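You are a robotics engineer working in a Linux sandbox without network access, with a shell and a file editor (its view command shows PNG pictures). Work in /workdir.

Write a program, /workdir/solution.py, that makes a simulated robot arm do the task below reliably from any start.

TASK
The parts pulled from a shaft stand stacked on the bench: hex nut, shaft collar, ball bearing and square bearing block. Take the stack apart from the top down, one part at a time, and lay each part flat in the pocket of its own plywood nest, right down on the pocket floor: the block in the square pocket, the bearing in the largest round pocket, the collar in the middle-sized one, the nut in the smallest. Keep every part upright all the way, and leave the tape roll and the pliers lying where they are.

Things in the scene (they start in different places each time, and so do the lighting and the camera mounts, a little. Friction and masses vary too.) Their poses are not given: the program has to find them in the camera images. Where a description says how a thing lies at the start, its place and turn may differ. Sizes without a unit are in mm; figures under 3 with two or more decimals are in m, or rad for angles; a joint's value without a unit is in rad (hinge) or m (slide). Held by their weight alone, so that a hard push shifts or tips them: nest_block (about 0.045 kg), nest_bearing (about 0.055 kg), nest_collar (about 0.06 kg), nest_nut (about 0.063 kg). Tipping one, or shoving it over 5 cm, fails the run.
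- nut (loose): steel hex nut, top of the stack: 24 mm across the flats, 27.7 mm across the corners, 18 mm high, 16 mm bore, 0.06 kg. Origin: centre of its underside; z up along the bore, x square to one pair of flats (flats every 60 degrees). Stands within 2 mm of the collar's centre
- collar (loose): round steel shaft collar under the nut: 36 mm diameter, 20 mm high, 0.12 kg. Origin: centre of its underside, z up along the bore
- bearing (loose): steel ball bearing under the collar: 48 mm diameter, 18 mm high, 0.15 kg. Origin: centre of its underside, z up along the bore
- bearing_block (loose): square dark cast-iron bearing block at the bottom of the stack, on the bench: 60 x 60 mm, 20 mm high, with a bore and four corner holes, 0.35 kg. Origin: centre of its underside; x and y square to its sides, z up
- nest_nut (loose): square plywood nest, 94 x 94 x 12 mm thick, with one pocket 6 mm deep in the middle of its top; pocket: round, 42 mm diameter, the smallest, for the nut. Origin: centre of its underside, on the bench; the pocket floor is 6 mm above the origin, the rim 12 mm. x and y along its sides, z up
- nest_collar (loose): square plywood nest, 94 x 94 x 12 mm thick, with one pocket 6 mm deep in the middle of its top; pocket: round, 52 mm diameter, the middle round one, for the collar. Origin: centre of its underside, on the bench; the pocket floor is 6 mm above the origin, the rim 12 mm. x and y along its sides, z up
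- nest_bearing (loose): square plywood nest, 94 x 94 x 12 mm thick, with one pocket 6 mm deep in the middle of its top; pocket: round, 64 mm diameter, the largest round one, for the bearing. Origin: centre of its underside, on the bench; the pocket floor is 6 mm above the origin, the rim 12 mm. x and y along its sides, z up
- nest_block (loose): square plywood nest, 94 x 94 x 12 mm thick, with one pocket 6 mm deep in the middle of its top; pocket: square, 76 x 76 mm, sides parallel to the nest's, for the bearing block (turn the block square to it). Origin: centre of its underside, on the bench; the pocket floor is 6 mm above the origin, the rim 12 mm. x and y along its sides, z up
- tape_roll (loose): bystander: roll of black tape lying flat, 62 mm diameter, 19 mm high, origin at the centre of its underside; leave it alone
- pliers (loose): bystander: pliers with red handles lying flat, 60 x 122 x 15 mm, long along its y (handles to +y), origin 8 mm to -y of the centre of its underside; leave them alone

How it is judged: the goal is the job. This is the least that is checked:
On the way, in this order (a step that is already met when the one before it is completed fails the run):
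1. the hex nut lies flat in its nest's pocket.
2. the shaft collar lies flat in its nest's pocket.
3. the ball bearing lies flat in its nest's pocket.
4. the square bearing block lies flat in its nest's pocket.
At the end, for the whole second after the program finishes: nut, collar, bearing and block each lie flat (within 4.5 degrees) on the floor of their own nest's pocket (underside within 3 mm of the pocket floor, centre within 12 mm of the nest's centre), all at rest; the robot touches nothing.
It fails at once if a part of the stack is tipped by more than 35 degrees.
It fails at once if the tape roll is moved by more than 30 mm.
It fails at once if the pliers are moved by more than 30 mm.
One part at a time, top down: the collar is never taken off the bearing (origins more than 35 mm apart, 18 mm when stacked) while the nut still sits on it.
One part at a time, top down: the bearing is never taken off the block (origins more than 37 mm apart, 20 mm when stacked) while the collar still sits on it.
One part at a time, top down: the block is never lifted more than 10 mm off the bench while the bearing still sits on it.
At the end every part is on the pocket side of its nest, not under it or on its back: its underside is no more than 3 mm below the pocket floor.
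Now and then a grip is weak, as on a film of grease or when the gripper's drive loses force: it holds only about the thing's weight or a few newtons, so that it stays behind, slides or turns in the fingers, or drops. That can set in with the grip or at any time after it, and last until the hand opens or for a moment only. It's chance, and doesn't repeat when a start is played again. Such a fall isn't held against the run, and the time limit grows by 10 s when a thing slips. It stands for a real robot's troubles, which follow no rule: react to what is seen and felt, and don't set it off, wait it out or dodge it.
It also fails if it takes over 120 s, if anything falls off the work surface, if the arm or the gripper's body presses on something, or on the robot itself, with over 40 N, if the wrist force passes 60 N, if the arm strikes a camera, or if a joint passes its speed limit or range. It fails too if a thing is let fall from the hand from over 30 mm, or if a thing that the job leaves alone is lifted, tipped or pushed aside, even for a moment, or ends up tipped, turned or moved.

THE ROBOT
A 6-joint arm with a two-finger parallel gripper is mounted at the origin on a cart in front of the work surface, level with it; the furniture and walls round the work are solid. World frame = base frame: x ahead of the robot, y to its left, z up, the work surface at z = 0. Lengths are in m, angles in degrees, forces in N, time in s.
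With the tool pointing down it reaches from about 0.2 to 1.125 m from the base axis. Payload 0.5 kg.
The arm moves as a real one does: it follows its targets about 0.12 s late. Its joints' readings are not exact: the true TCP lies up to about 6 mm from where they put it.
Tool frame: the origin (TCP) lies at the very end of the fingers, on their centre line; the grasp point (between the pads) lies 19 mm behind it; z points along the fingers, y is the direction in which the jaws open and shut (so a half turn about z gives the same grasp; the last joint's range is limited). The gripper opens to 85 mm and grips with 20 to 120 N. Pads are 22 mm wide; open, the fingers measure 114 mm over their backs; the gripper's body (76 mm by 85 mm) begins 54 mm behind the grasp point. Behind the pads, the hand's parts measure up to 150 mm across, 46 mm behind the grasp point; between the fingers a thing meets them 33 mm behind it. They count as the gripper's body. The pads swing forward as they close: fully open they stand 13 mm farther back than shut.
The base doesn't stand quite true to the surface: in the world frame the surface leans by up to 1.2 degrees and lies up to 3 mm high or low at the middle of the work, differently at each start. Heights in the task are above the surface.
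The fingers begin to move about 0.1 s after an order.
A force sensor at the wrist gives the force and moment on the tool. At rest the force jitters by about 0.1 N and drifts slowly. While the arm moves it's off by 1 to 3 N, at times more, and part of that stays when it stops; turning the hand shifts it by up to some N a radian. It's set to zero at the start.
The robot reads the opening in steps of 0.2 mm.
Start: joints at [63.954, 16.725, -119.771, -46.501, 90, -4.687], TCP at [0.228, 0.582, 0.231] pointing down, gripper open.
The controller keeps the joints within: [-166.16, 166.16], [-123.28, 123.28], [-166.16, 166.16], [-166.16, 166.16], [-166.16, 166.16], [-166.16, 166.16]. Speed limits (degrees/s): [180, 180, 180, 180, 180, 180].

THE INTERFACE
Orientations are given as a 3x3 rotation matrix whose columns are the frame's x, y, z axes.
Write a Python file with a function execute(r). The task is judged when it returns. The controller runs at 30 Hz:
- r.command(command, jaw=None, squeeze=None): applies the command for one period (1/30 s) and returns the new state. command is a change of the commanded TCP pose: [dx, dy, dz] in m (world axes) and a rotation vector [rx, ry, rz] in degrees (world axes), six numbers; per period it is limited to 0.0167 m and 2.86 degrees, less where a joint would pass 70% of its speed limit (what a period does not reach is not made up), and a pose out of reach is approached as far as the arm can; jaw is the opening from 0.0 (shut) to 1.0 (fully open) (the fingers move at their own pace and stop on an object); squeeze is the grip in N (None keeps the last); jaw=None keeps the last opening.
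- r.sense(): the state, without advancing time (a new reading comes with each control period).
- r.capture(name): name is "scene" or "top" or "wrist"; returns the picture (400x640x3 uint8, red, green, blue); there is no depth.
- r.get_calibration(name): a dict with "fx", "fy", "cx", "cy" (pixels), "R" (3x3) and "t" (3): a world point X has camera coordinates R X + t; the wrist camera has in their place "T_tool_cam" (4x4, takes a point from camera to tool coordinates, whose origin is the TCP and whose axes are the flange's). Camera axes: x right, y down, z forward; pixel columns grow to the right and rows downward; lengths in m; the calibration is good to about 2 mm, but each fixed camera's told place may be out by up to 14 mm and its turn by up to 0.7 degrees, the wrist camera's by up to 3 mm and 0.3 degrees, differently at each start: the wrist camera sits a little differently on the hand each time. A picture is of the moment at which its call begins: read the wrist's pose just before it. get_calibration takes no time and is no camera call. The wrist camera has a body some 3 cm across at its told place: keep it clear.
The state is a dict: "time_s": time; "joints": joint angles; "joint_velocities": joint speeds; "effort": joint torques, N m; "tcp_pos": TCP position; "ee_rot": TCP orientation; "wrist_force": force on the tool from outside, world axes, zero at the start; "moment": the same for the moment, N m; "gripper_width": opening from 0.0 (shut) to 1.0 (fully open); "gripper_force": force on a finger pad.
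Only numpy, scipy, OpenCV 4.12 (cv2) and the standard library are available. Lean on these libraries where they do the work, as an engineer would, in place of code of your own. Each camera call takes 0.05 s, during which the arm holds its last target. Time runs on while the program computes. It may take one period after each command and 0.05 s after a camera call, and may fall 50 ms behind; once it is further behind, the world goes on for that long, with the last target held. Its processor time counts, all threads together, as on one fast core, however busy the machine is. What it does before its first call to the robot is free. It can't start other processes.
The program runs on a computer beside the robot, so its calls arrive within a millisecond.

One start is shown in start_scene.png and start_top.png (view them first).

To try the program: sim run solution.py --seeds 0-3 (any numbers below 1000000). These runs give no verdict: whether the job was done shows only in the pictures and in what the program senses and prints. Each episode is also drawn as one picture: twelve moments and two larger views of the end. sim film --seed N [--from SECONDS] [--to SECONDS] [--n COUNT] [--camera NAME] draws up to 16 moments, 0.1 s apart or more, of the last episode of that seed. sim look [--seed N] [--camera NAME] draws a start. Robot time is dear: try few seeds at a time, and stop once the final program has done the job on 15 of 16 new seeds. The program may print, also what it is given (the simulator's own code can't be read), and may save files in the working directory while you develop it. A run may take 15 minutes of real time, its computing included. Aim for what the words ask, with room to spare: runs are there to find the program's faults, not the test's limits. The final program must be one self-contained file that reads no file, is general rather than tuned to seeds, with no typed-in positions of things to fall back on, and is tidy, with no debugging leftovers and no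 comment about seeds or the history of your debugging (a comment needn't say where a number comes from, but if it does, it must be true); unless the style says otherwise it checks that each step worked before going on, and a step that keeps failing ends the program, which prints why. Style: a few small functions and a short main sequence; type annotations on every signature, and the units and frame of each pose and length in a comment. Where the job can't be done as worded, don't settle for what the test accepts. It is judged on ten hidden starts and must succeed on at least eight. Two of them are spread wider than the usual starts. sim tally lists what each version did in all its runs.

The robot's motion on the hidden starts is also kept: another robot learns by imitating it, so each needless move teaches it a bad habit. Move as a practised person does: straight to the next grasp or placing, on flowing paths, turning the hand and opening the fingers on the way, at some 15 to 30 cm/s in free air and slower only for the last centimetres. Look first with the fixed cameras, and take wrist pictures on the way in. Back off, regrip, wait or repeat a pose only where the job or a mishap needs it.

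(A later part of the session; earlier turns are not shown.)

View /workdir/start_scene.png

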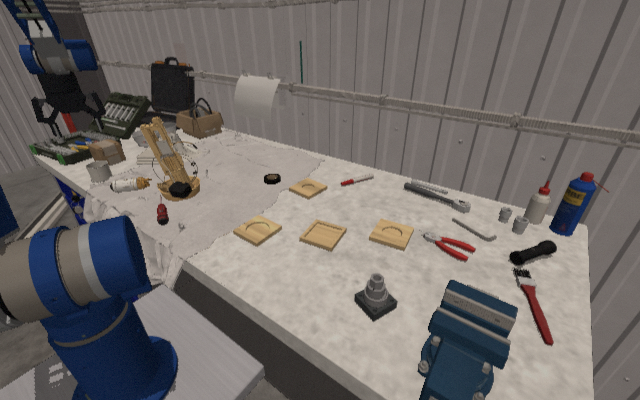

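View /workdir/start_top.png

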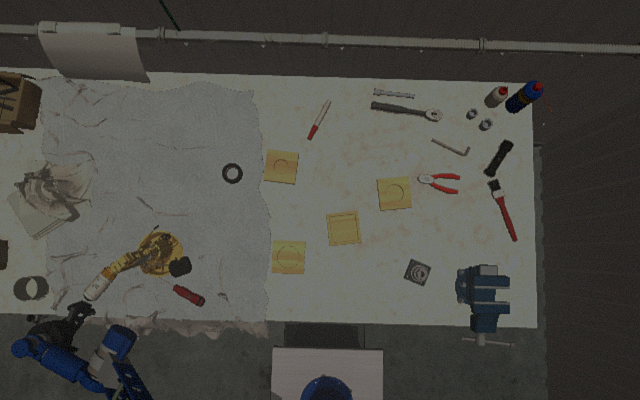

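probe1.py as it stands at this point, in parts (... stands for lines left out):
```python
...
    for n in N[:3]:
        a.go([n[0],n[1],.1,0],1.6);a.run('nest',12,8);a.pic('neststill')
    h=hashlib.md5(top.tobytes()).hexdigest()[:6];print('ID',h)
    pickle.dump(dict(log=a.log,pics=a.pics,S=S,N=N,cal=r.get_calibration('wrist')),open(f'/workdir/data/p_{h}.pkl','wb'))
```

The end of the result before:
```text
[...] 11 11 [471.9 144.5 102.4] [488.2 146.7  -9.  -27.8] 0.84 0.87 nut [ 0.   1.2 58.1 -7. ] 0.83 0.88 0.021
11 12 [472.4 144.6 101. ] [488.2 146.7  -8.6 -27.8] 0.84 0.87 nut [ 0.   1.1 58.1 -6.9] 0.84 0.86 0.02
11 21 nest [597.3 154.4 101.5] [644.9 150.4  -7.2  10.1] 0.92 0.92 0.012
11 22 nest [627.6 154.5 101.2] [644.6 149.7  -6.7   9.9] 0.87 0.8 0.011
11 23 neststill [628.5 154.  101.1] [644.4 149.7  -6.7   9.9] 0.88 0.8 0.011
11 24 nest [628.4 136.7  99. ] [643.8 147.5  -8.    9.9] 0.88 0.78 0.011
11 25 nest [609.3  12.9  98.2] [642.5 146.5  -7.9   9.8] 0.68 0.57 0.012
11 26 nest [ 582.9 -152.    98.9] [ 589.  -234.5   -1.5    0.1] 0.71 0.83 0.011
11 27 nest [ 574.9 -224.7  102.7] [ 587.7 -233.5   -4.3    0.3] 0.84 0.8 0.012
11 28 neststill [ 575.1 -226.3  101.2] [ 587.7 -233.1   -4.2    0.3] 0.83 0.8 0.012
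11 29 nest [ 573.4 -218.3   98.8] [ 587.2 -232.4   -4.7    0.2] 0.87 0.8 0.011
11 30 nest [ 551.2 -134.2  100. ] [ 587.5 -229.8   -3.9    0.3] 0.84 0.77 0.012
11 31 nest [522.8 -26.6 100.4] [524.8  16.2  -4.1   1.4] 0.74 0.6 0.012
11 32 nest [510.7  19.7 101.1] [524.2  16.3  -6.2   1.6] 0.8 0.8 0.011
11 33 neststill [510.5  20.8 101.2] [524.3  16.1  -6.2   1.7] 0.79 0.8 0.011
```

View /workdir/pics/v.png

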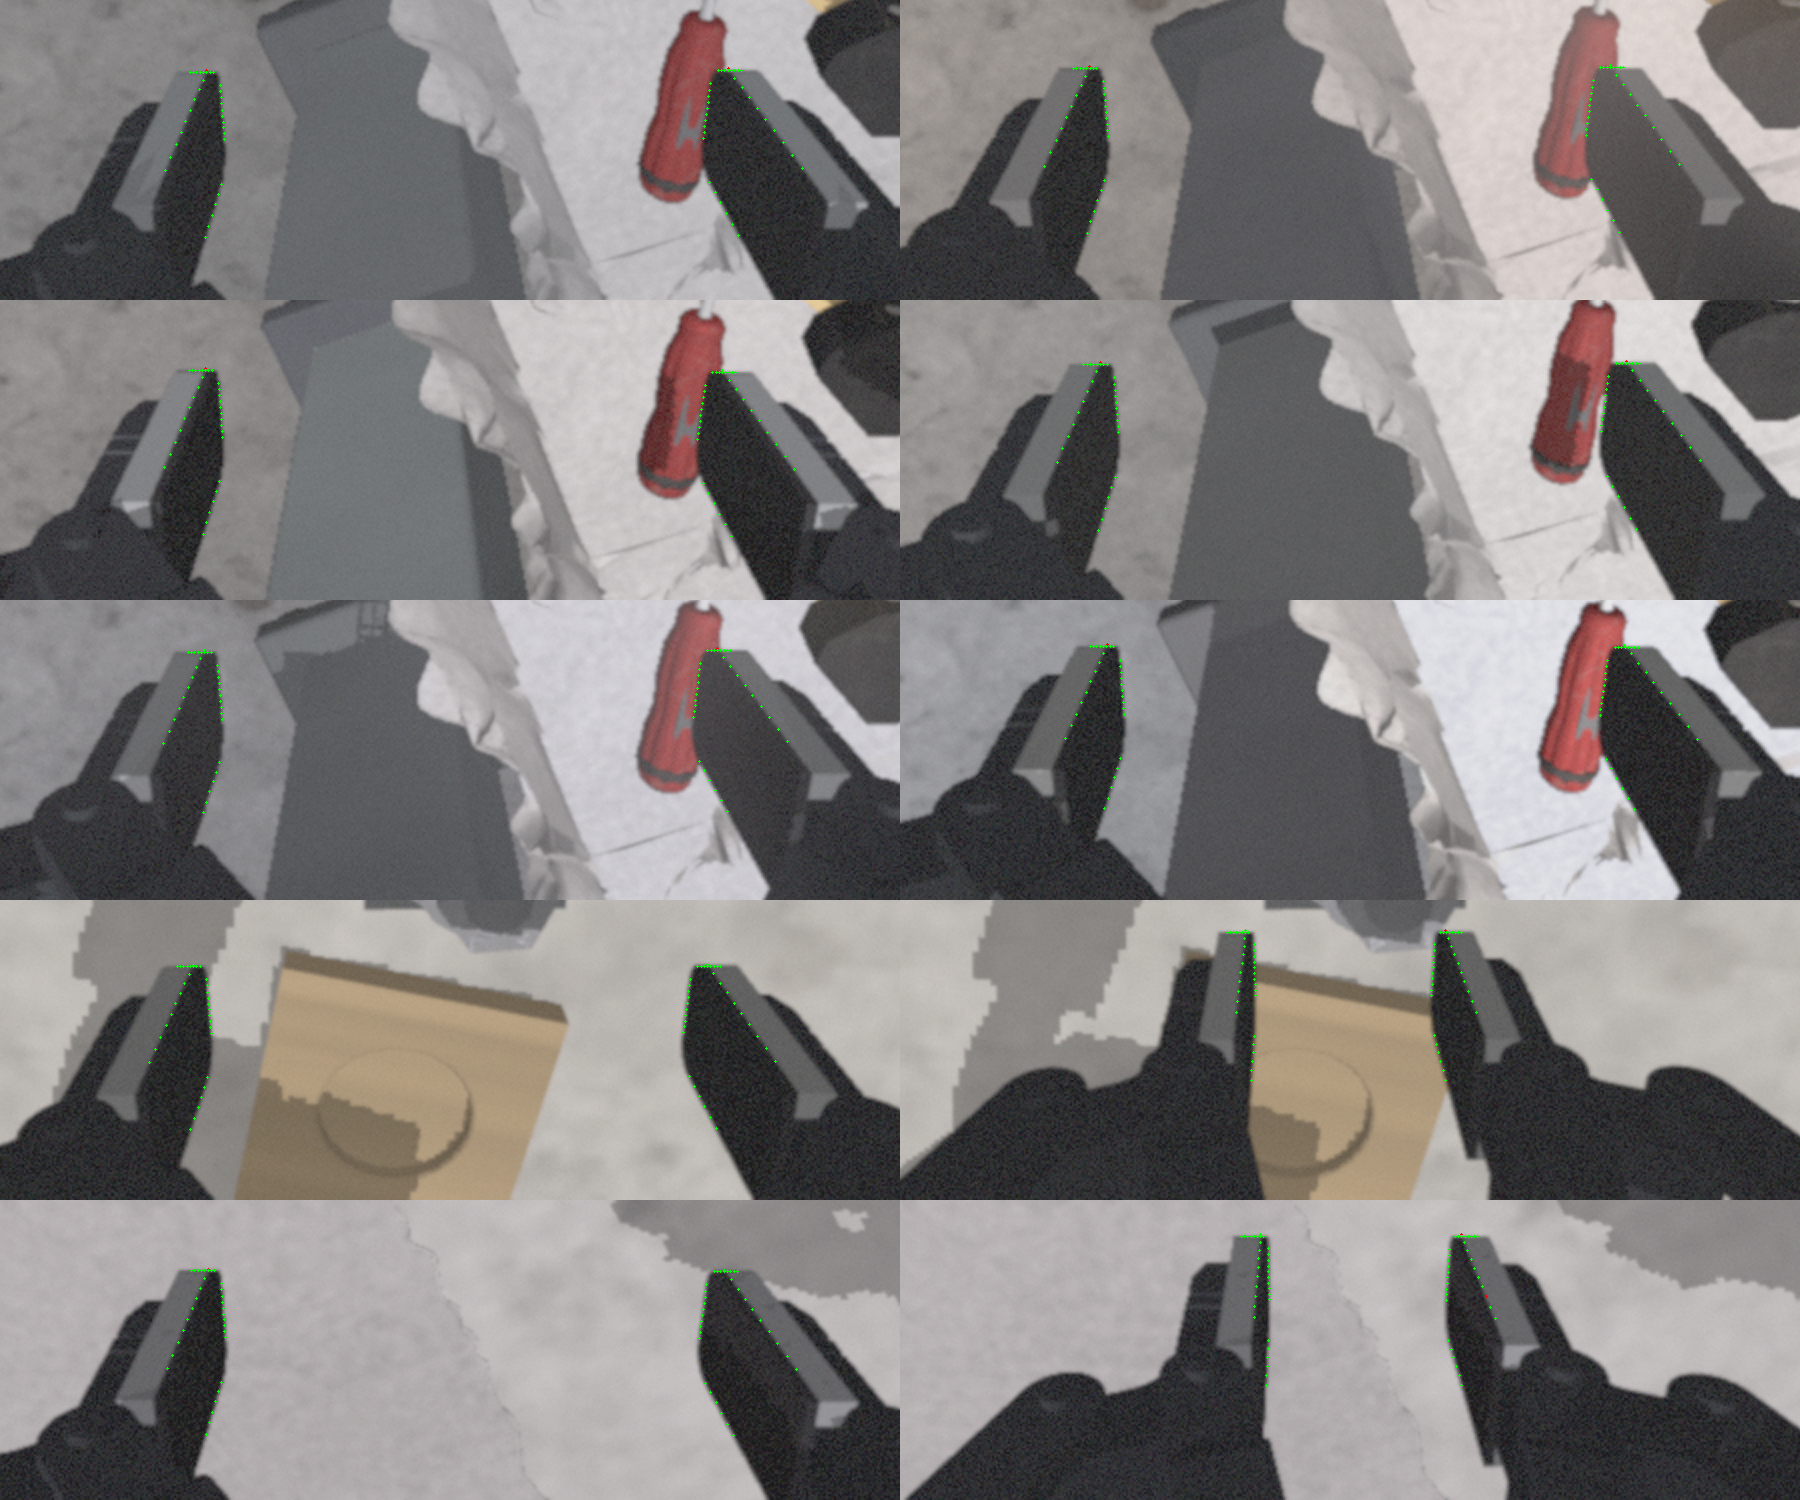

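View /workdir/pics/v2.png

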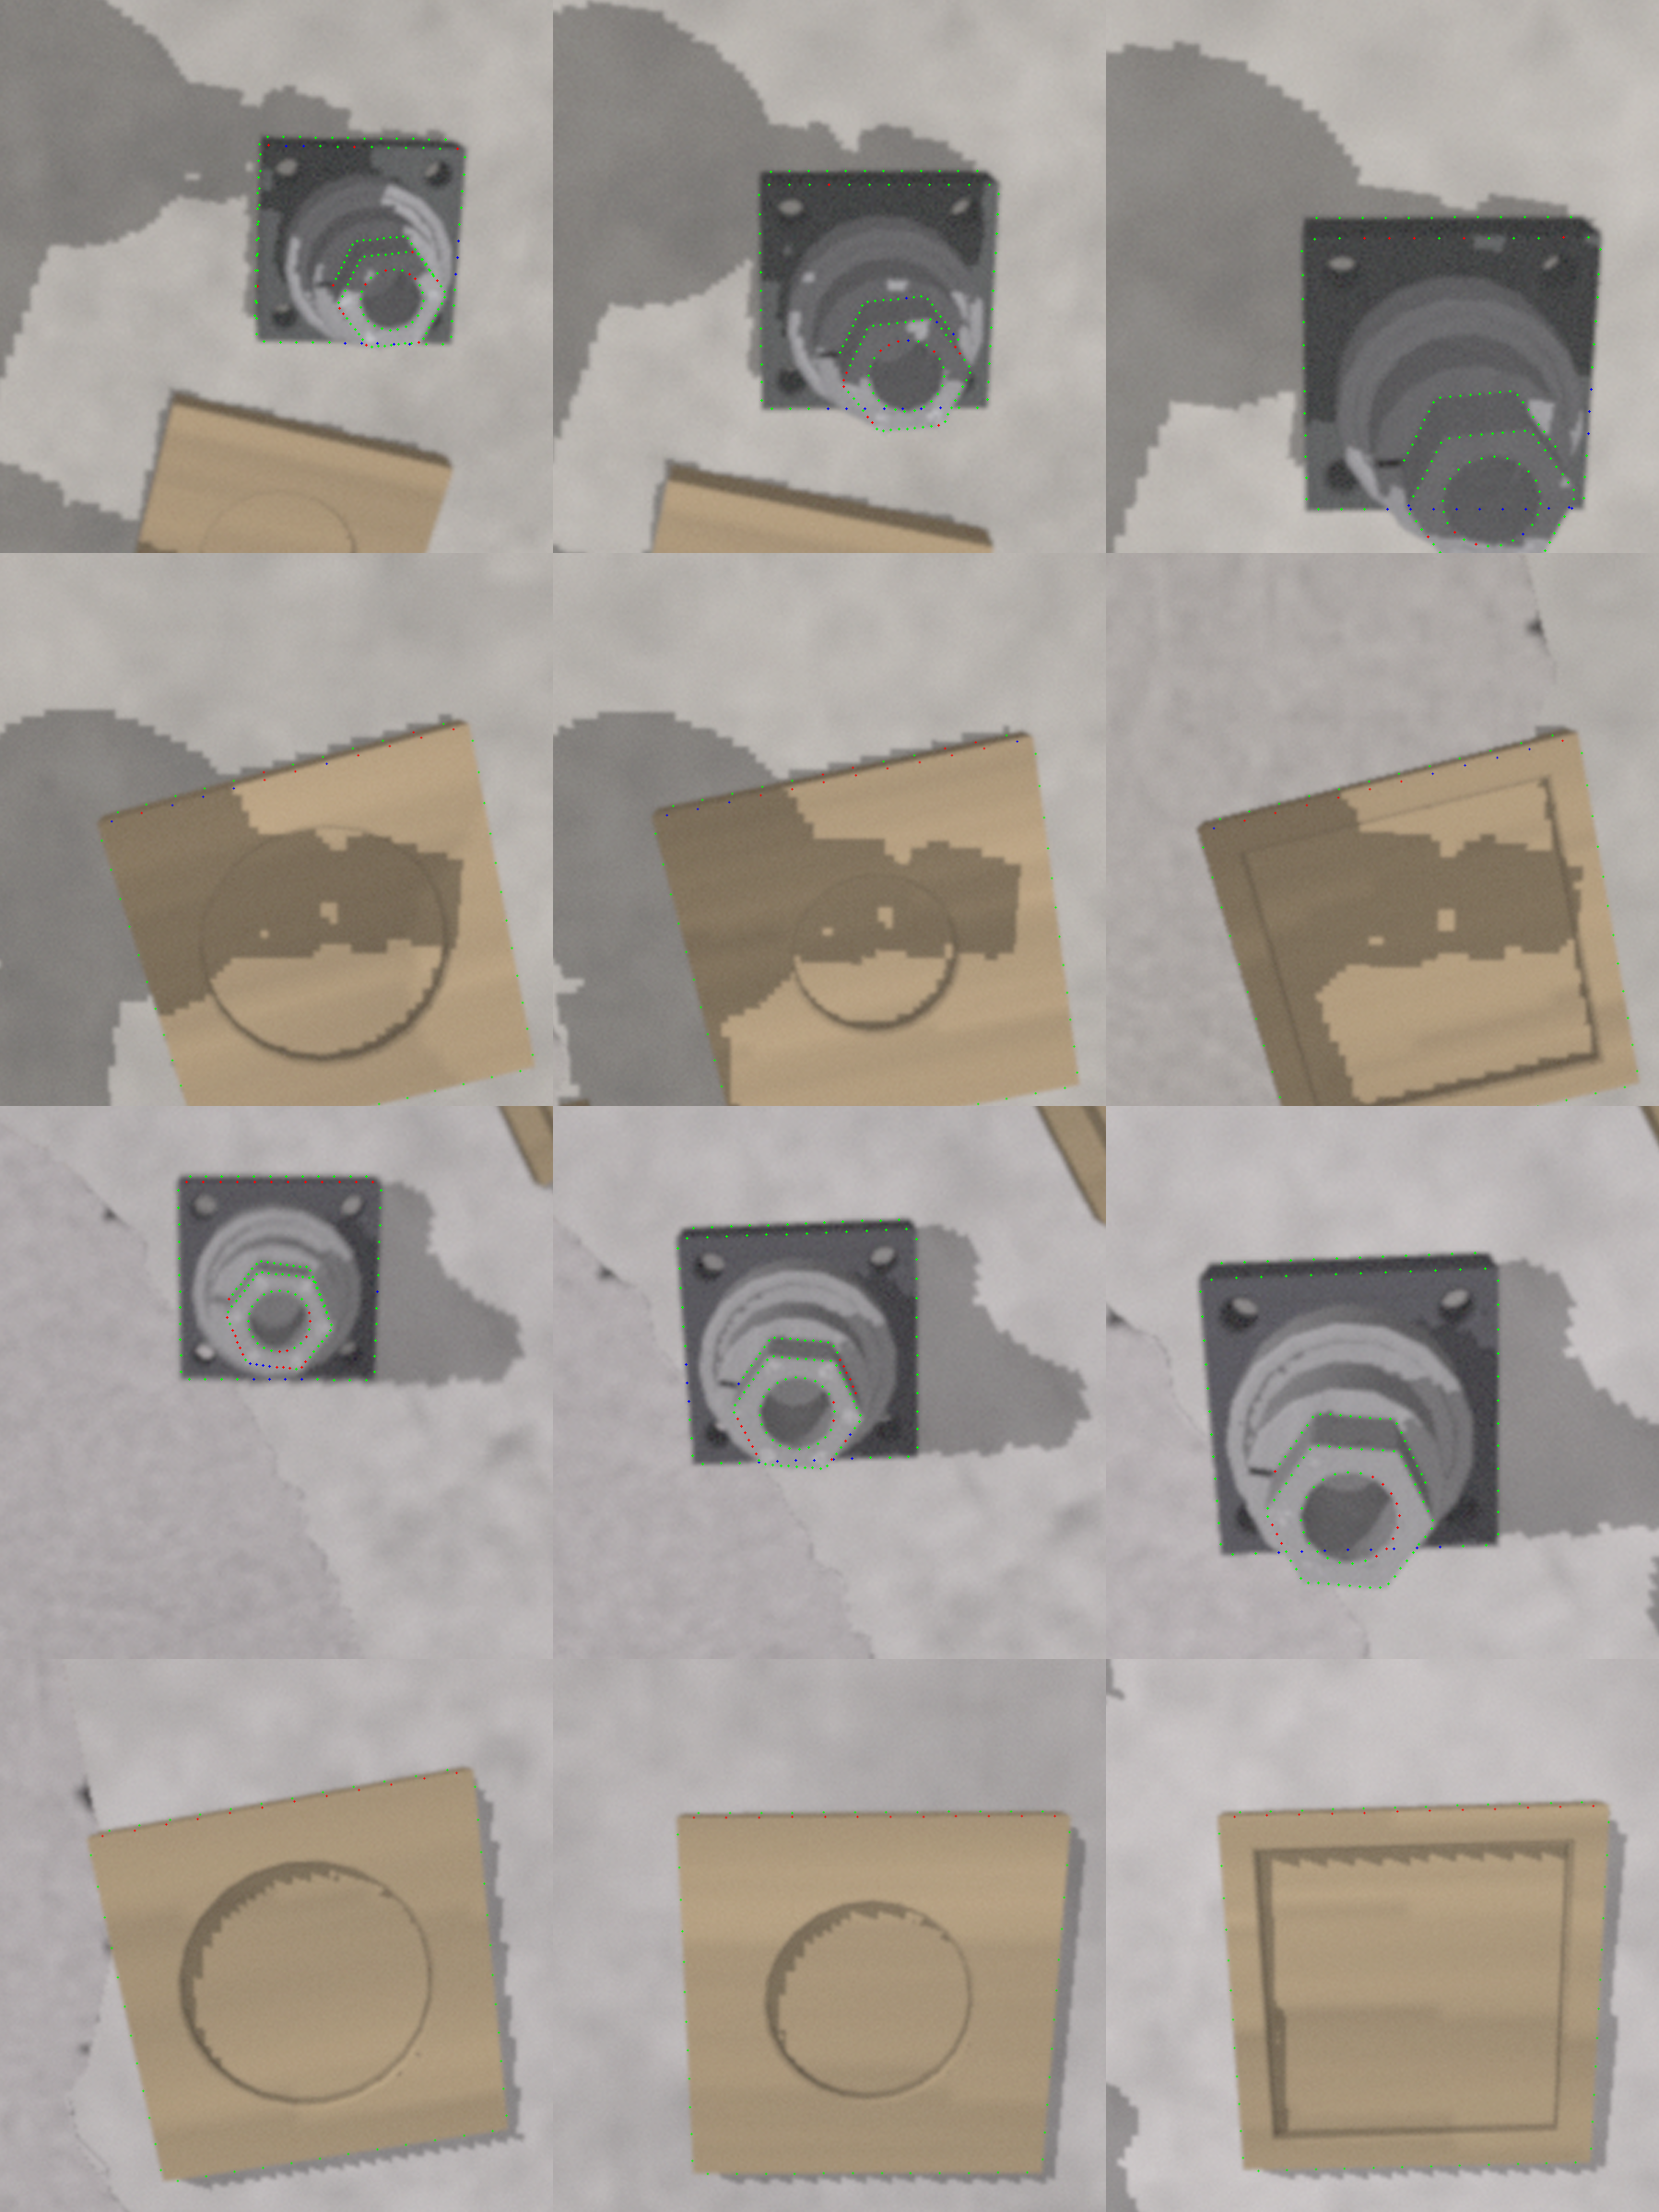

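```bash
cd /workdir; cat > solution.py <<'E'
"""Take the stack apart from the top down and lay each part in its own nest.

The top camera finds the stack and tells the nests apart. Wrist pictures on the way in correct
each grasp and each placing, the wrist force finds the pocket floor, and a picture on the way up
checks the result. A part that slips is looked for and picked up again.

Units are m, rad, s and N. A pose is the array (x, y, z, yaw) in the world frame, unless its
comment names another frame. A thing's pose is that of the centre of its underside. The hand's
is that of the TCP with the tool pointing down, yaw being the heading of the tool's x axis.
"""
from __future__ import annotations

from collections import deque
from dataclasses import dataclass
from typing import Any

import cv2
import numpy as np
from scipy.optimize import least_squares, linear_sum_assignment

Array = np.ndarray
Edges = tuple[Array, Array]  # points (m) on a thing's edges and their unit tangents, in its frame


@dataclass(frozen=True)
class Shape:
    """An upright prism, in m: `width` across the flats, `sides` 0 for a round one."""
    name: str
    sides: int
    width: float
    height: float
    bore: float = 0.0
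    pocket: float = 0.0  # width of the pocket that it goes in


NUT = Shape("nut", 6, 0.024, 0.018, bore=0.016, pocket=0.042)
COLLAR = Shape("collar", 0, 0.036, 0.020, bore=0.016, pocket=0.052)
BEARING = Shape("bearing", 0, 0.048, 0.018, bore=0.020, pocket=0.064)
BLOCK = Shape("block", 4, 0.060, 0.020, pocket=0.076)
NEST = Shape("nest", 4, 0.094, 0.012)
PARTS = (NUT, COLLAR, BEARING, BLOCK)  # top down
LEVEL = {NUT: 0.058, COLLAR: 0.038, BEARING: 0.020, BLOCK: 0.0}  # m, underside above the bench
FLOOR = 0.006  # m, a pocket's floor above the bench

RATE = 30  # control periods per s
FAST, SLOW, CREEP = 0.26, 0.10, 0.02  # m/s: free air, last centimetres, feeling for the floor
TURN = 1.0  # rad/s
RAMP = 0.45  # s to reach speed
HEADING = 0.35  # rad, the hand's favourite yaw: well within the last joint's range
ENTRY = 0.33  # m, world z of the TCP over the tall clutter beside the start pose
HEADROOM = 0.022  # m, kept above whatever is passed over
STROKE = 0.085  # m, full opening of the jaws
JAW_ROOM = 0.018  # m, opening beyond a part's width
GRIP_HEIGHT = 0.008  # m, fingertips above a part's underside, so they stay above the nest's rim
SQUEEZE = 60.0  # N
TOUCH = 5.0  # N, rise of the upward wrist force that counts as contact
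ATTEMPTS = 5  # for each part
X, Y, Z, YAW = range(4)
UP = np.array([0.0, 0.0, 1.0, 0.0])


class Mishap(Exception):
    """A step did not work, and the part is not in the hand."""


class GiveUp(Exception):
    """The job cannot go on."""


@dataclass
class Layout:
    """Latest known world poses of the parts and of each part's nest."""
    parts: dict[Shape, Array]
    nests: dict[Shape, Array]

    def bench(self, pose: Array) -> float:
        """World z (m) of the bench near a pose: that of the closest nest."""
        return min(self.nests.values(), key=lambda nest: distance(nest, pose))[Z]

    def stacked(self, part: Shape) -> bool:
        """Whether a part stands at its level on the block, or is the block."""
        pose, block = self.parts[part], self.parts[BLOCK]
        return distance(pose, block) < 0.015 and abs(pose[Z] - block[Z] - LEVEL[part]) < 0.008


# ---------------------------------------------------------------------------------- geometry

def distance(a: Array, b: Array) -> float:
    """Horizontal distance (m) between two poses."""
    return float(np.hypot(*(a - b)[:2]))


def placed(pose: Array, points: Array) -> Array:
    """Points (m) given in a thing's frame, in the frame of its pose."""
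    c, s = np.cos(pose[YAW]), np.sin(pose[YAW])
    return points @ np.array([[c, s, 0], [-s, c, 0], [0, 0, 1]]) + pose[:3]


def local(pose: Array, points: Array) -> Array:
    """World points (m) in the frame of a thing at a world pose."""
    return placed(np.array([0, 0, 0, -pose[YAW]]), points - pose[:3])


def outline(sides: int, width: float, z: float, count: int = 48) -> Edges:
    """A regular polygon, or a circle for 0 sides, round the z axis at height z (m)."""
    k = np.arange(count) + 0.5
    angle, along = 2 * np.pi * k / count, np.zeros(count)
    if sides:
        side, share = np.divmod(k * sides / count, 1)
        angle, along = 2 * np.pi * side / sides, (2 * share - 1) * np.tan(np.pi / sides)
    normal = np.c_[np.cos(angle), np.sin(angle), np.zeros(count)]
    tangent = np.c_[-normal[:, 1], normal[:, 0], np.zeros(count)]
    return (normal + along[:, None] * tangent) * width / 2 + [0, 0, z], tangent


def hull(shape: Shape, pose: Array, margin: float) -> Array:
    """World points (m) that enclose a shape at a world pose, widened by a margin (m)."""
    foot = outline(shape.sides, shape.width + 2 * margin, 0.0)[0]
    return placed(pose, np.vstack([foot, foot + [0, 0, shape.height]]))


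def tip_setback(opening: float) -> float:
    """How far (m) the fingertips stand behind the TCP at an opening (m): they swing on an arc."""
    link, shut = 0.057, -0.103  # a finger link's length (m), and the sine of its angle when shut
    return link * (np.sqrt(1 - shut ** 2) - np.sqrt(1 - (shut + opening / 2 / link) ** 2))


def square_to(shape: Shape, yaw: float, hand_yaw: float) -> float:
    """The hand's yaw (rad) that puts the jaws on the flats of a shape at `yaw`, turning little."""
    if not shape.sides:
        return hand_yaw
    pitch, yaw = 2 * np.pi / shape.sides, yaw + np.pi / 2
    return yaw + pitch * round((0.8 * hand_yaw + 0.2 * HEADING - yaw) / pitch)


# ------------------------------------------------------------------------------------ vision

class View:
    """A picture; `camera` (4x4, m) takes camera points to the frame in which things are sought."""

    def __init__(self, image: Array, lens: dict[str, Any], camera: Array) -> None:
        self.image, self.camera = image.astype(np.float32), camera
        self.focal, self.centre = (lens["fx"], lens["fy"]), (lens["cx"], lens["cy"])
        self.clear = np.zeros(image.shape[:2], np.uint8)  # 1 where nothing is in the way
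        self.clear[6:-6, 6:-6] = 1

    def project(self, points: Array) -> Array:
        """Pixels (column, row) of points (m)."""
        seen = (points - self.camera[:3, 3]) @ self.camera[:3, :3]
        return seen[..., :2] / seen[..., 2:] * self.focal + self.centre

    def hide(self, points: Array) -> None:
        """Leave out what lies behind the convex hull of points (m)."""
        cv2.fillConvexPoly(self.clear, cv2.convexHull(self.project(points).astype(np.int32)), 0)

    def grey(self) -> Array:
        """Brightness, compressed so that edges in shadow still count."""
        return 0.2 * np.sqrt(cv2.cvtColor(self.image, cv2.COLOR_RGB2GRAY) + 4)

    def wood(self) -> Array:
        """How much yellower than the bench each pixel is, which shadows on the bench are not."""
        bench = np.median(self.image[::8, ::8].reshape(-1, 3), axis=0)
        return self.image @ (np.float32([0.5, 0.5, -1]) / bench)

    def edges(self, shape: Shape, pose: Array) -> Edges:
        """The edges of a shape at a pose that face the camera."""
        top, tangent = outline(shape.sides, shape.width, shape.height)
        foot = top * [1, 1, 0]
        facing = np.cross(local(pose, self.camera[:3, 3]) - foot, tangent)[:, Z] > 0
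        pieces = [(top, tangent), (foot[facing], tangent[facing])]
        if shape.bore:
            pieces.append(outline(0, shape.bore, shape.height, 24))
        return np.vstack([piece[0] for piece in pieces]), np.vstack([piece[1] for piece in pieces])

    def draw(self, edges: Edges, pose: Array) -> tuple[Array, Array]:
        """Pixels of a thing's edges at a pose, and their unit normals in the picture."""
        pixels = self.project(placed(pose, edges[0]))
        along = self.project(placed(pose, edges[0] + 1e-3 * edges[1])) - pixels
        return pixels, along[:, ::-1] * [1, -1] / np.linalg.norm(along, axis=1, keepdims=True)


def sample(image: Array, pixels: Array) -> Array:
    """An image's values at a two-dimensional array of pixels (column, row)."""
    return cv2.remap(image, np.asarray(pixels, np.float32), None, cv2.INTER_LINEAR)


def grid(reach: float, step: float) -> Array:
    """A square grid of horizontal shifts (x, y, 0), up to `reach` (m) each way."""
    ticks = np.arange(-reach, reach + step / 2, step)
    return np.stack(np.meshgrid(ticks, ticks, [0.0], indexing="ij"), axis=-1)[:, :, 0]


def search(view: View, channel: Array, guesses: list[tuple[Edges, Array]],
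           reach: float) -> tuple[Array, float]:
    """Slide each guess (edges, pose) by up to `reach` (m); return the pose whose edges run most
    nearly as the picture's do, and its score, at best 1."""
    smooth = cv2.GaussianBlur(channel, (0, 0), 1.2)
    gx, gy = cv2.Sobel(smooth, -1, 1, 0), cv2.Sobel(smooth, -1, 0, 1)
    weight = view.clear / (gx * gx + gy * gy + 0.01)
    direction = cv2.merge([(gx * gx - gy * gy) * weight, 2 * gx * gy * weight])  # doubled angle
    shifts = grid(reach, np.clip(reach / 12, 0.0007, reach / 60 + 0.001)).reshape(-1, 3)
    found = []
    for edges, pose in guesses:
        pixels, normals = view.draw(edges, pose)
        middle = placed(pose, edges[0].mean(axis=0))
        slides = np.float32(view.project(middle + shifts) - view.project(middle))
        nx, ny = np.float32(normals.T)
        seen = sample(direction, np.float32(pixels) + slides[:, None]).reshape(len(shifts), -1)
        scores = seen @ np.c_[nx * nx - ny * ny, 2 * nx * ny].ravel() / len(pixels)
        found.append((pose + np.r_[shifts[scores.argmax()], 0], float(scores.max())))
    return max(found, key=lambda match: match[1])


def nearest_edges(view: View, channel: Array, pixels: Array, normals: Array,
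                  span: int) -> tuple[Array, Array]:
    """The picture's edge within `span` pixels of each pixel along its normal, and its weight."""
    offsets = np.arange(-span - 1, span + 1.1, 0.5)
    lines = pixels[:, None] + offsets[:, None] * normals[:, None]
    profile = sum(sample(channel, lines + normals[:, None, ::-1] * [k, -k]) for k in (-1, 0, 1)) / 3
    slope, offsets = np.abs(profile[:, 2:] - profile[:, :-2]), offsets[2:-2]
    before, at, after = slope[:, :-2], slope[:, 1:-1], slope[:, 2:]
    peaks = at * ((at >= before) & (at > after))
    best = np.arange(len(pixels)), (peaks * np.exp(-(offsets / span) ** 2)).argmax(axis=1)
    fine = 0.25 * (before - after)[best] / np.minimum((before - 2 * at + after)[best], -1e-9)
    weights = np.minimum(peaks[best] / 0.05, 1) * sample(view.clear, pixels[:, None])[:, 0]
    return pixels + (offsets[best[1]] + np.clip(fine, -0.5, 0.5))[:, None] * normals, weights


def refine(view: View, channel: Array, edges: Edges, guess: Array, doubt: Array) -> Array:
    """Fit a pose to the picture's edges; `doubt` is the spread of the guess (m, m, m, rad)."""
    smooth, change = cv2.GaussianBlur(channel, (0, 0), 0.7), np.zeros(4)
    for span in (4, 3, 2):
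        pixels, normals = view.draw(edges, guess + change * doubt)
        targets, weights = nearest_edges(view, smooth, pixels, normals, span)

        def misfit(trial: Array) -> Array:
            gaps = view.project(placed(guess + trial * doubt, edges[0])) - targets
            return np.r_[(gaps * normals).sum(axis=1) * weights, 0.5 * trial]

        change = least_squares(misfit, change, loss="cauchy", f_scale=0.5, max_nfev=8).x
    return guess + change * doubt


def locate(view: View, shape: Shape, guesses: list[Array], reach: float,
           z_doubt: float) -> tuple[Array, float]:
    """World pose of a shape within `reach` (m) of a guessed pose, and how well it matches."""
    channel = view.wood() if shape is NEST else view.grey()
    pose, score = search(view, channel, [(view.edges(shape, p), p) for p in guesses], reach)
    doubt = np.array([0.004, 0.004, z_doubt, 0.1 if shape.sides else 1e-6])
    return refine(view, channel, view.edges(shape, pose), pose, doubt), score


def turns(shape: Shape, pose: Array) -> list[Array]:
    """A pose at every yaw at which the shape looks different."""
    yaws = np.arange(0, 2 * np.pi / shape.sides, 0.5 / shape.sides ** -1 / 20) if shape.sides else [0]
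    return [pose + [0, 0, 0, yaw] for yaw in yaws]


def pad_edges(opening: float) -> Edges:
    """The edges of the two finger pads at an opening (m), in the tool frame."""
    lines = [((0.0107, 0.0013, -0.003), (0.0107, 0.0013, -0.030)),  # rubber against metal
             ((0.005, 0, 0), (-0.006, 0, 0)),  # tip, along the gripping face
             ((-0.0107, 0, -0.005), (-0.0107, 0, -0.018)),  # far side
             ((0.0086, 0.001, 0), (0.0086, 0.005, 0))]  # tip, towards the camera
    one = np.array(lines) + [0, opening / 2, -tip_setback(opening)]
    first, last = np.vstack([one, one * [1, -1, 1]]).transpose(1, 0, 2)
    tangents = (last - first) / np.linalg.norm(last - first, axis=1, keepdims=True)
    return np.linspace(first, last, 8).reshape(-1, 3), np.tile(tangents, (8, 1))


def wrist_mount(r: Any) -> Array:
    """The wrist camera's pose in the tool frame (4x4, m), corrected by where it sees the pads."""
    lens, edges = r.get_calibration("wrist"), pad_edges(r.sense()["gripper_width"] * STROKE)
    mount = np.array(lens["T_tool_cam"], float)
    view = View(r.capture("wrist"), lens, mount)
    shift, score = search(view, view.grey(), [(edges, np.zeros(4))], 0.005)
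    shift = refine(view, view.grey(), edges, shift, np.array([0.003, 0.003, 0.003, 0.004]))
    if score > 0.4 and np.abs(shift[:3]).max() < 0.006:
        mount[:3, 3] -= shift[:3]
    return mount


def find_squares(view: View, channel: Array, shape: Shape, count: int) -> list[Array]:
    """World poses of the `count` squares within reach that stand out best, by 1 at the most,
    from their surroundings in a channel of the top picture."""
    step, border = 0.003, 22  # m per cell of the map; cells round it that hold no centre
    cells = grid(0.57, step) + [0.55, 0, shape.height]
    plan = cv2.GaussianBlur(sample(channel, view.project(cells)), (0, 0), 0.7)
    cells, size = cells[border:-border, border:-border], len(plan) - 2 * border
    points, tangents = outline(4, shape.width, 0.0, 24)
    near_corner = np.abs((points * tangents).sum(axis=1)) > shape.width / 6
    points, outward = points[near_corner], np.cross(tangents, [0, 0, 1])[near_corner]
    yaws, scores = np.radians(np.arange(-45, 45, 6)), []
    for yaw in yaws:
        inner, outer = (np.rint(placed(np.r_[0, 0, 0, yaw], points + gap * outward) / step)
                        .astype(int) + border for gap in (-0.004, 0.007))
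        steps = np.minimum([plan[i:i + size, j:j + size] - plan[k:k + size, m:m + size]
                            for (i, j, _), (k, m, _) in zip(inner, outer)], 1)
        scores.append(steps.mean(axis=0) - steps.std(axis=0))
    best, poses = np.max(scores, axis=0), []
    for _ in range(count):
        cell = np.unravel_index(best.argmax(), best.shape)
        if best[cell] < 0.3:
            raise GiveUp(f"the top camera shows {len(poses)} of {count}: {shape.name}")
        poses.append(np.r_[cells[cell][:2], 0, yaws[np.argmax([s[cell] for s in scores])]])
        best[np.linalg.norm(cells - cells[cell], axis=2) < shape.width] = 0
    return poses


def pocket_score(view: View, channel: Array, nest: Array, part: Shape) -> float:
    """How dark a line the rim of a part's pocket makes, if the nest at a world pose has one."""
    shifts = grid(0.003, 0.001).reshape(-1, 1, 3)
    rings = (outline(4 if part is BLOCK else 0, part.pocket + change, NEST.height)[0]
             for change in (-0.008, -0.001, 0.006))
    inner, rim, outer = (sample(channel, view.project(placed(nest, ring + shifts))) for ring in rings)
    return float(((inner + outer) / 2 - rim).mean(axis=1).max())


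def survey(r: Any) -> Layout:
    """Find the stack and the four nests in the top picture, to about 3 cm."""
    lens = r.get_calibration("top")
    camera = np.linalg.inv(np.vstack([np.c_[lens["R"], lens["t"]], [0, 0, 0, 1]]))
    view = View(r.capture("top"), lens, camera)
    red, green, blue = cv2.split(np.log(view.image + 5))
    brightest = np.maximum(np.maximum(red, green), blue)
    coloured = np.abs(cv2.blur(red - blue, (5, 5)) - np.median(red - blue))
    block, = find_squares(view, -(brightest + np.maximum(coloured - 0.2, 0) * 2) / 0.5, BLOCK, 1)
    yellow = ((red + green) / 2 - blue) / 0.35
    nests = [refine(view, yellow, view.edges(NEST, nest), nest, np.array([0.004, 0.004, 1e-6, 0.1]))
             for nest in find_squares(view, yellow, NEST, len(PARTS))]
    scores = [[pocket_score(view, (red + green) / 2, nest, part) for nest in nests] for part in PARTS]
    order = linear_sum_assignment(scores, maximize=True)[1]
    return Layout({part: block + LEVEL[part] * UP for part in PARTS},
                  {part: nests[k] for part, k in zip(PARTS, order)})


# ------------------------------------------------------------------------------------ motion

class Arm:
    """Moves the hand by smooth strokes that add up where they overlap, so that paths flow."""

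    def __init__(self, r: Any) -> None:
        self.r, self.mount = r, wrist_mount(r)
        self.state = r.sense()
        self.target = self.pose()  # the pose commanded so far
        self.plan = np.zeros((0, 4))  # its change in each coming period
        self.jaw = STROKE  # m, commanded opening
        self.held: Shape | None = None
        self.forces: deque[float] = deque([0.0], maxlen=12)  # N, latest upward wrist forces

    def pose(self) -> Array:
        """The hand's measured pose."""
        axis = self.state["ee_rot"][:, 0]
        return np.r_[self.state["tcp_pos"], np.arctan2(axis[Y], axis[X])]

    def opening(self) -> float:
        """The measured opening (m)."""
        return self.state["gripper_width"] * STROKE

    def goal(self) -> Array:
        """The pose at which the plan ends."""
        return self.target + self.plan.sum(axis=0)

    def shift(self, change: Array, speed: float = FAST, delay: int = 0) -> int:
        """Plan a change of pose at a top speed (m/s) after `delay` periods; return its end."""
        cruise = max(np.linalg.norm(change[:3]) / speed, abs(change[YAW]) / TURN, 0.05)
        ramp = min(RAMP, np.sqrt(cruise * RAMP), RAMP * np.sqrt(speed / SLOW))
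        count, delay = int(np.ceil((cruise + ramp) * RATE)), max(delay, 0)
        times = (np.arange(count) + 0.5) / RATE
        pace = np.sin(np.pi / 2 * np.minimum(np.minimum(times, times[::-1]) / ramp, 1)) ** 2
        self.plan = np.pad(self.plan, ((0, max(delay + count - len(self.plan), 0)), (0, 0)))
        self.plan[delay:delay + count] += np.outer(pace / pace.sum(), change)
        return delay + count

    def rise(self, z: float) -> int:
        """Plan to go up to world z (m), if that is higher; return the periods that it takes."""
        gap = z - self.goal()[Z]
        return self.shift(gap * UP) if gap > 0.002 else 0

    def brake(self) -> None:
        """Replace the plan by a short, smooth stop."""
        self.plan = np.linspace(1, 0, 8)[1:, None] * self.plan[:1].sum(axis=0)

    def step(self) -> None:
        """Carry out one period of the plan, watching the grip."""
        change, self.plan = self.plan[:1].sum(axis=0), self.plan[1:]
        self.target = self.target + change
        self.state = self.r.command([*change[:3], 0.0, 0.0, np.degrees(change[YAW])],
                                    jaw=self.jaw / STROKE, squeeze=SQUEEZE)
        self.forces.append(self.state["wrist_force"][Z])
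        if self.held and self.opening() < self.held.width - 0.004:
            raise Mishap("it slipped out of the fingers")

    def run(self, periods: int | None = None) -> None:
        """Carry out some periods of the plan, or all of it."""
        for _ in range(len(self.plan) if periods is None else periods):
            self.step()

    def run_until_touch(self) -> bool:
        """Carry out the plan, but stop where the hand or its load meets something below."""
        for _ in range(len(self.plan) + 2):
            self.step()
            if self.forces[-1] - np.median(self.forces) > TOUCH:
                self.plan = np.tile(np.clip(self.pose()[Z] - self.target[Z], 0, 0.02) / 2 * UP, (2, 1))
                return True
        return False

    def look(self) -> View:
        """A wrist picture in the world frame, with the hand and its load masked out."""
        self.state, tool = self.r.sense(), np.eye(4)
        tool[:3, :3], tool[:3, 3] = self.state["ee_rot"], self.state["tcp_pos"]
        view = View(self.r.capture("wrist"), self.r.get_calibration("wrist"), tool @ self.mount)
        half, tip = self.opening() / 2, 0.001 - tip_setback(self.opening())
        for ys, zs in (((half, half + 0.013), (tip, -0.06)), ((-half, -half - 0.013), (tip, -0.06)),
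                       ((-0.08, 0.08), (-0.052, -0.09))):  # tool frame: fingers, knuckles
            corners = np.array([(x, y, z) for x in (-0.013, 0.013) for y in ys for z in zs])
            view.hide(corners @ tool[:3, :3].T + tool[:3, 3])
        if self.held:
            view.hide(hull(self.held, self.pose() - hang(self.held) * UP, 0.004))
        return view


def hang(part: Shape) -> float:
    """Height (m) of the TCP above the underside of a part in the grip."""
    return GRIP_HEIGHT - tip_setback(part.width)


def safe_height(layout: Layout, held: Shape | None, start: Array, end: Array) -> float:
    """World z (m) at which the TCP and its load clear everything between two poses."""
    line = np.linspace(start, end, 30)
    tops = [max(layout.bench(start), layout.bench(end)) + FLOOR + BLOCK.height]
    tops += [pose[Z] + part.height for part, pose in layout.parts.items()
             if part is not held and np.hypot(*(line - pose)[:, :2].T).min() < 0.07]
    return max(tops) + HEADROOM + (hang(held) if held else 0.0)


def swoop(arm: Arm, layout: Layout, goal: Array) -> None:
    """Plan one arc up, across and down to a pose, and follow it until the hand is above that."""
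    start = arm.goal()
    lifted = arm.rise(safe_height(layout, arm.held, start, goal))
    above = np.r_[goal[:2], safe_height(layout, arm.held, (3 * start + goal) / 4, goal), goal[YAW]]
    arm.shift(above - arm.goal(), delay=round(0.6 * lifted))
    arrival = len(arm.plan)
    arm.shift(goal - above, SLOW, delay=arrival - 7)
    arm.run(arrival)


# ------------------------------------------------------------------------------- the steps

def sight_stack(view: View, layout: Layout, reach: float) -> bool:
    """Update the stack's poses from the block, if that is within `reach` (m) of its place."""
    stack, old = [part for part in PARTS if layout.stacked(part)], layout.parts[BLOCK]
    guesses = [old + [0, 0, 0, yaw] for yaw in (-0.07, 0, 0.07)]
    rough, score = search(view, view.grey(), [(view.edges(BLOCK, p), p) for p in guesses], reach)
    clear = view.clear.copy()
    for part in stack[:-1]:
        view.hide(hull(part, layout.parts[part] + rough - old, 0.002))
    new = refine(view, view.grey(), view.edges(BLOCK, rough), rough, np.array([0.004, 0.004, 0.008, 0.1]))
    view.clear = clear
    if score < 0.4:
        return False
    for part in stack:
        layout.parts[part] = layout.parts[part] + new - old
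    return True


def sight_nest(view: View, layout: Layout, part: Shape, reach: float) -> bool:
    """Update the pose of a part's nest, if that is within `reach` (m) of its place."""
    guesses = [layout.nests[part] + [0, 0, 0, yaw] for yaw in (-0.05, 0, 0.05)]
    pose, score = locate(view, NEST, guesses, reach, 0.006)
    if score > 0.25:
        layout.nests[part] = pose
    return score > 0.25


def enter(arm: Arm, layout: Layout) -> None:
    """Arc over the clutter towards the stack, and correct the survey by a look on the way down."""
    nut = layout.parts[NUT]
    arm.jaw = NUT.width + JAW_ROOM
    arm.rise(ENTRY)
    above = np.r_[nut[:2], ENTRY - 0.07, square_to(NUT, nut[YAW], HEADING)]
    arrival = arm.shift(above - arm.goal(), delay=6)
    arm.shift((nut[Z] + NUT.height + HEADROOM - above[Z]) * UP, 0.2, delay=arrival - 14)
    arm.run(arrival)
    view, surveyed = arm.look(), layout.parts[BLOCK]
    if not sight_stack(view, layout, 0.04):
        raise GiveUp("the wrist camera does not show the stack where the top camera did")
    error = (layout.parts[BLOCK] - surveyed) * [1, 1, 1, 0]
    layout.nests = {part: pose + error for part, pose in layout.nests.items()}
    layout.parts[NUT] = locate(view, NUT, turns(NUT, layout.parts[NUT]), 0.004, 1e-4)[0]


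def grasp_pose(arm: Arm, layout: Layout, part: Shape) -> Array:
    """The hand's pose for gripping a part."""
    pose = layout.parts[part]
    return np.r_[pose[:2], pose[Z] + hang(part), square_to(part, pose[YAW], arm.goal()[YAW])]


def pick(arm: Arm, layout: Layout, part: Shape) -> None:
    """Go to a part, correcting the aim by a picture from just above it, and grip it."""
    arm.jaw = part.width + JAW_ROOM
    swoop(arm, layout, grasp_pose(arm, layout, part))
    view = arm.look()
    anchored = layout.stacked(part) and sight_stack(view, layout, 0.008)
    if not (anchored and part is BLOCK):
        guesses = turns(part, layout.parts[part])
        pose, score = locate(view, part, guesses, 0.006, 1e-4 if anchored else 0.003)
        if score < 0.3:
            raise Mishap("it is not where it was last seen")
        layout.parts[part] = pose
    arm.shift(grasp_pose(arm, layout, part) - arm.goal())
    if arm.run_until_touch():
        raise Mishap("the fingers came down on something")
    arm.jaw = 0.0
    for _ in range(RATE):
        before = arm.opening()
        arm.step()
        if arm.state["gripper_force"] > 1 and before - arm.opening() < 0.0005:
            break
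    if abs(arm.opening() - part.width) > 0.004:
        raise Mishap(f"the jaws closed to {arm.opening() * 1000:.0f} mm")
    arm.held, arm.target = part, arm.pose()


def release_pose(arm: Arm, layout: Layout, part: Shape) -> Array:
    """The hand's pose at which the part in it rests on the floor of its pocket."""
    nest, yaw = layout.nests[part], arm.goal()[YAW]
    yaw = square_to(NEST, nest[YAW], yaw) if part is BLOCK else yaw
    return np.r_[nest[:2], nest[Z] + FLOOR + hang(part), yaw]


def place(arm: Arm, layout: Layout, part: Shape) -> None:
    """Carry the held part to its nest, feel for the pocket floor, let go and start upwards."""
    above, beyond = 0.010, 0.005  # m above and below the floor between which the hand creeps
    swoop(arm, layout, release_pose(arm, layout, part) + above * UP)
    if not sight_nest(arm.look(), layout, part, 0.02):
        arm.brake()
        arm.rise(arm.goal()[Z] + 0.05)
        arm.run()
        if not sight_nest(arm.look(), layout, part, 0.06):
            raise GiveUp(f"the wrist camera does not show the {part.name}'s nest")
        swoop(arm, layout, release_pose(arm, layout, part) + above * UP)
    arm.shift(release_pose(arm, layout, part) + above * UP - arm.goal())
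    arm.shift(-(above + beyond) * UP, CREEP, delay=len(arm.plan) - 8)
    arm.run_until_touch()
    arm.held, arm.jaw = None, part.width + JAW_ROOM
    layout.parts[part] = arm.pose() - hang(part) * UP + [0, 0, 0, np.pi / 2]
    for _ in range(RATE):
        arm.step()
        if arm.opening() > part.width + 0.003:
            break
    arm.run(round(0.7 * arm.rise(safe_height(layout, None, arm.goal(), arm.goal()))))


def seated(view: View, layout: Layout, part: Shape) -> bool:
    """Whether a picture shows a part wholly within its pocket."""
    if distance(layout.parts[part], layout.nests[part]) > 0.03:
        return False
    sight_nest(view, layout, part, 0.012)
    nest = layout.nests[part]
    guess = np.r_[nest[:2], nest[Z] + FLOOR, layout.parts[part][YAW]]
    pose, score = locate(view, part, [guess], 0.010, 1e-4)
    foot = local(nest, hull(part, pose, 0.0))[:, :2]
    extent = np.linalg.norm(foot, np.inf if part is BLOCK else 2, axis=1).max()
    if score < 0.35 or extent > part.pocket / 2 - 0.001:
        return False
    layout.parts[part] = pose
    return True


def recover(arm: Arm, layout: Layout, part: Shape) -> View:
    """Stop, open the hand and find a part again below it, going higher if need be."""
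    spot = arm.pose()
    arm.held, arm.jaw = None, STROKE
    arm.brake()
    bench = layout.bench(spot)
    near_stack = part is not BLOCK and distance(spot, layout.parts[BLOCK]) < 0.09
    levels = np.arange(0, LEVEL[part] + 0.005 if near_stack else 0.03, 0.0095)
    for height, reach in ((0.09, 0.06), (0.18, 0.13)):  # m above the bench, m round the spot
        arm.shift(np.r_[spot[:2], max(bench + height, spot[Z]), spot[YAW]] - arm.goal())
        arm.run(len(arm.plan) + 5)
        view = arm.look()
        guesses = [p for z in levels for p in turns(part, np.r_[spot[:2], bench + z, 0])]
        pose, score = locate(view, part, guesses, reach, 0.006)
        if score > 0.4:
            layout.parts[part] = pose
            return view
    raise GiveUp(f"the {part.name} is not to be seen upright near where it was lost")


def transfer(arm: Arm, layout: Layout, part: Shape) -> None:
    """Bring one part into its pocket, trying again after a mishap."""
    for _ in range(ATTEMPTS):
        try:
            pick(arm, layout, part)
            place(arm, layout, part)
            if seated(arm.look(), layout, part):
                return
            raise Mishap("it does not lie within its pocket")
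        except Mishap as mishap:
            print(f"{part.name}: {mishap}")
            if seated(recover(arm, layout, part), layout, part):
                return
    raise GiveUp(f"the {part.name} is not in its pocket after {ATTEMPTS} attempts")


def execute(r: Any) -> None:
    """Do the job with the robot `r`."""
    try:
        layout, arm = survey(r), Arm(r)
        enter(arm, layout)
        for part in PARTS:
            transfer(arm, layout, part)
        arm.run()
        print("All four parts lie in their pockets.")
    except GiveUp as reason:
        print(f"Stopped: {reason}.")
E
sed -i 's|0.5 / shape.sides \*\* -1 / 20|0.025 * shape.sides|' solution.py
cat > devtail.py <<'E'

# ---- development wrapper: logs states, pictures and fits
import pickle, hashlib, time
np.set_printoptions(precision=1, suppress=True, linewidth=200)
_mm = lambda p: np.r_[p[:3] * 1e3, np.degrees(p[3])]
class _Rec:
    def __init__(s, r): s.r = r; s.log = []; s.pics = []; s.cal = {n: r.get_calibration(n) for n in ('top', 'wrist')}; s.ev = []
    def command(s, c, **k):
        k = HOOK(s, k); st = s.r.command(c, **k); s.log.append((np.array(c), k, st)); return st
    def sense(s): return s.r.sense()
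    def get_calibration(s, n): return s.r.get_calibration(n)
    def capture(s, n):
        st = s.r.sense(); im = s.r.capture(n); s.pics.append((n, st, im)); return im
def HOOK(s, k): return k
_execute, _search, _refine, _touch, _recover = execute, search, refine, Arm.run_until_touch, recover
def search(view, ch, guesses, reach):
    o = _search(view, ch, guesses, reach); _R.score = o[1]; return o
def refine(view, ch, edges, guess, doubt):
    p = _refine(view, ch, edges, guess, doubt)
    _R.ev.append(('fit', len(_R.pics) - 1, len(_R.log), p, getattr(_R, 'score', 0), view.draw(edges, p)[0], view.camera, float(np.ptp(edges[0][:, 0])))); return p
def _t(s):
    o = _touch(s); _R.ev.append(('touch', len(_R.pics) - 1, len(_R.log), s.pose(), o, s.held and s.held.name)); return o
Arm.run_until_touch = _t
def recover(arm, layout, part):
    _R.ev.append(('recover', len(_R.pics), len(_R.log), arm.pose(), part.name, {p.name: v for p, v in layout.parts.items()}, {p.name: v for p, v in layout.nests.items()}, arm.mount)); print('   at t', round(arm.state['time_s'], 2), _mm(arm.pose()))
    return _recover(arm, layout, part)
def execute(r):
    global _R
    _R = _Rec(r)
    try: _execute(_R)
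    finally:
        h = hashlib.md5(_R.pics[0][2].tobytes()).hexdigest()[:6]; print('ID', h)
        pickle.dump(dict(log=_R.log, pics=_R.pics, cal=_R.cal, ev=_R.ev), open(f'/workdir/data/p_{h}.pkl', 'wb'))
E
cat > dev.sh <<'E'
#!/bin/bash
# usage: dev.sh seeds [extra tail]
cat solution.py devtail.py $2 > dev.py; sim run dev.py --seeds $1 > log.txt; grep -v -e '^    ID' -e 'printed:' log.txt | sed 's/peaks.*limit): //'; python3 ren.py log.txt r
E
chmod +x dev.sh
cat > t3.py <<'E'
import pickle,time,numpy as np,solution as S
np.set_printoptions(precision=2,suppress=True,linewidth=200)
class R:
    def __init__(s,d):s.d=d
    def capture(s,n):return s.d[n]
    def get_calibration(s,n):return s.d['cal_'+n]
    def sense(s):return s.d['state']
src=open('solution.py').read().replace("        if best[cell] < 0.3:","        if len(poses)==0: LOG.append(shape.name)\n        LOG.append(round(float(best[cell]),2))\n        if best[cell] < 0.3:").replace("    return poses\n","    LOG.append(('next',round(float(best.max()),2)))\n    return poses\n").replace("    order = linear","    LOG.append(np.sort(scores,0)[[-1,-2]].ravel())\n    order = linear")
S.LOG=[];exec(src,S.__dict__)
for s in range(20):
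    d=pickle.load(open(f'data/s{s}.pkl','rb'));S.LOG.clear();t=time.time();L=S.survey(R(d));m=S.wrist_mount(R(d))
    print(s,round(time.time()-t,2),*S.LOG,(m-d['cal_wrist']['T_tool_cam'])[:3,3]*1e3)
E
python3 t3.py
```

```text
0 0.17 block 1.0 ('next', 0.37) nest 0.99 0.99 0.97 0.93 ('next', 0.2) [0.11 0.09 0.13 0.09 0.01 0.01 0.01 0.01] [ 1.98 -1.11  2.4 ]
1 0.16 block 1.0 ('next', 0.42) nest 1.0 0.96 0.95 0.89 ('next', 0.26) [0.14 0.14 0.14 0.11 0.01 0.05 0.02 0.01] [1.59 1.85 1.97]
2 0.16 block 1.0 ('next', 0.43) nest 1.0 0.99 0.98 0.96 ('next', 0.21) [0.13 0.12 0.14 0.15 0.04 0.   0.   0.01] [ 2.59 -0.61  1.31]
3 0.16 block 1.0 ('next', 0.41) nest 1.0 1.0 0.97 0.92 ('next', 0.17) [0.11 0.12 0.12 0.09 0.01 0.01 0.02 0.02] [ 0.17 -0.29  3.01]
4 0.16 block 1.0 ('next', 0.52) nest 0.97 0.95 0.85 0.83 ('next', 0.26) [0.12 0.12 0.11 0.11 0.03 0.01 0.01 0.  ] [-0.09 -0.21 -0.86]
5 0.17 block 1.0 ('next', 0.4) nest 1.0 1.0 1.0 0.98 ('next', 0.16) [0.08 0.12 0.15 0.12 0.01 0.02 0.   0.  ] [-1.57 -0.9   0.29]
6 0.16 block 0.92 ('next', 0.34) nest 0.93 0.87 0.85 0.84 ('next', 0.22) [0.1  0.09 0.1  0.09 0.01 0.01 0.01 0.02] [ 0.4  -1.06  3.81]
7 0.17 block 1.0 ('next', 0.58) nest 1.0 0.99 0.96 0.93 ('next', 0.21) [0.15 0.12 0.12 0.15 0.01 0.01 0.01 0.03] [0.4  0.67 2.5 ]
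8 0.17 block 1.0 ('next', 0.39) nest 1.0 1.0 1.0 0.96 ('next', 0.29) [0.12 0.12 0.12 0.09 0.   0.01 0.01 0.02] [1.1  0.84 2.51]
9 0.16 block 1.0 ('next', 0.43) nest 1.0 1.0 1.0 0.98 ('next', 0.22) [0.13 0.13 0.14 0.13 0.06 0.   0.   0.03] [ 0.36 -1.38  2.18]
10 0.16 block 1.0 ('next', 0.37) nest 0.92 0.88 0.88 0.82 ('next', 0.16) [0.1  0.09 0.08 0.09 0.01 0.01 0.02 0.01] [2.24 1.69 0.12]
11 0.17 block 1.0 ('next', 0.42) nest 1.0 1.0 0.94 0.91 ('next', 0.22) [0.15 0.13 0.17 0.13 0.01 0.08 0.01 0.06] [ 2.8  -1.01  0.9 ]
12 0.17 block 1.0 ('next', 0.44) nest 1.0 0.95 0.94 0.89 ('next', 0.13) [0.12 0.13 0.12 0.1  0.04 0.01 0.01 0.04] [-0.68 -0.    3.58]
13 0.17 block 1.0 ('next', 0.31) nest 0.91 0.87 0.83 0.81 ('next', 0.15) [0.12 0.1  0.09 0.08 0.02 0.02 0.   0.  ] [ 0.46 -1.68  2.78]
14 0.18 block 1.0 ('next', 0.42) nest 1.0 0.98 0.92 0.9 ('next', 0.24) [0.13 0.12 0.11 0.14 0.03 0.02 0.01 0.01] [ 1.6  -0.93  2.08]
15 0.18 block 0.96 ('next', 0.31) nest 0.99 0.96 0.9 0.87 ('next', 0.09) [0.11 0.1  0.12 0.12 0.   0.   0.05 0.03] [-0.06  2.55  3.32]
16 0.17 block 1.0 ('next', 0.35) nest 1.0 1.0 1.0 0.97 ('next', 0.17) [0.16 0.17 0.12 0.12 0.01 0.   0.04 0.03] [1.9  0.3  3.09]
17 0.16 block 1.0 ('next', 0.28) nest 0.96 0.96 0.84 0.83 ('next', 0.12) [0.12 0.12 0.09 0.1  0.   0.01 0.02 0.02] [-1.38  0.3   3.55]
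18 0.17 block 1.0 ('next', 0.5) nest 1.0 0.98 0.96 0.89 ('next', 0.37) [0.14 0.11 0.11 0.13 0.04 0.01 0.02 0.01] [ 1.95 -0.7   3.9 ]
19 0.17 block 1.0 ('next', 0.43) nest 0.99 0.98 0.88 0.88 ('next', 0.15) [0.1  0.11 0.13 0.11 0.01 0.02 0.01 0.01] [1.24 1.3  1.6 ]
```

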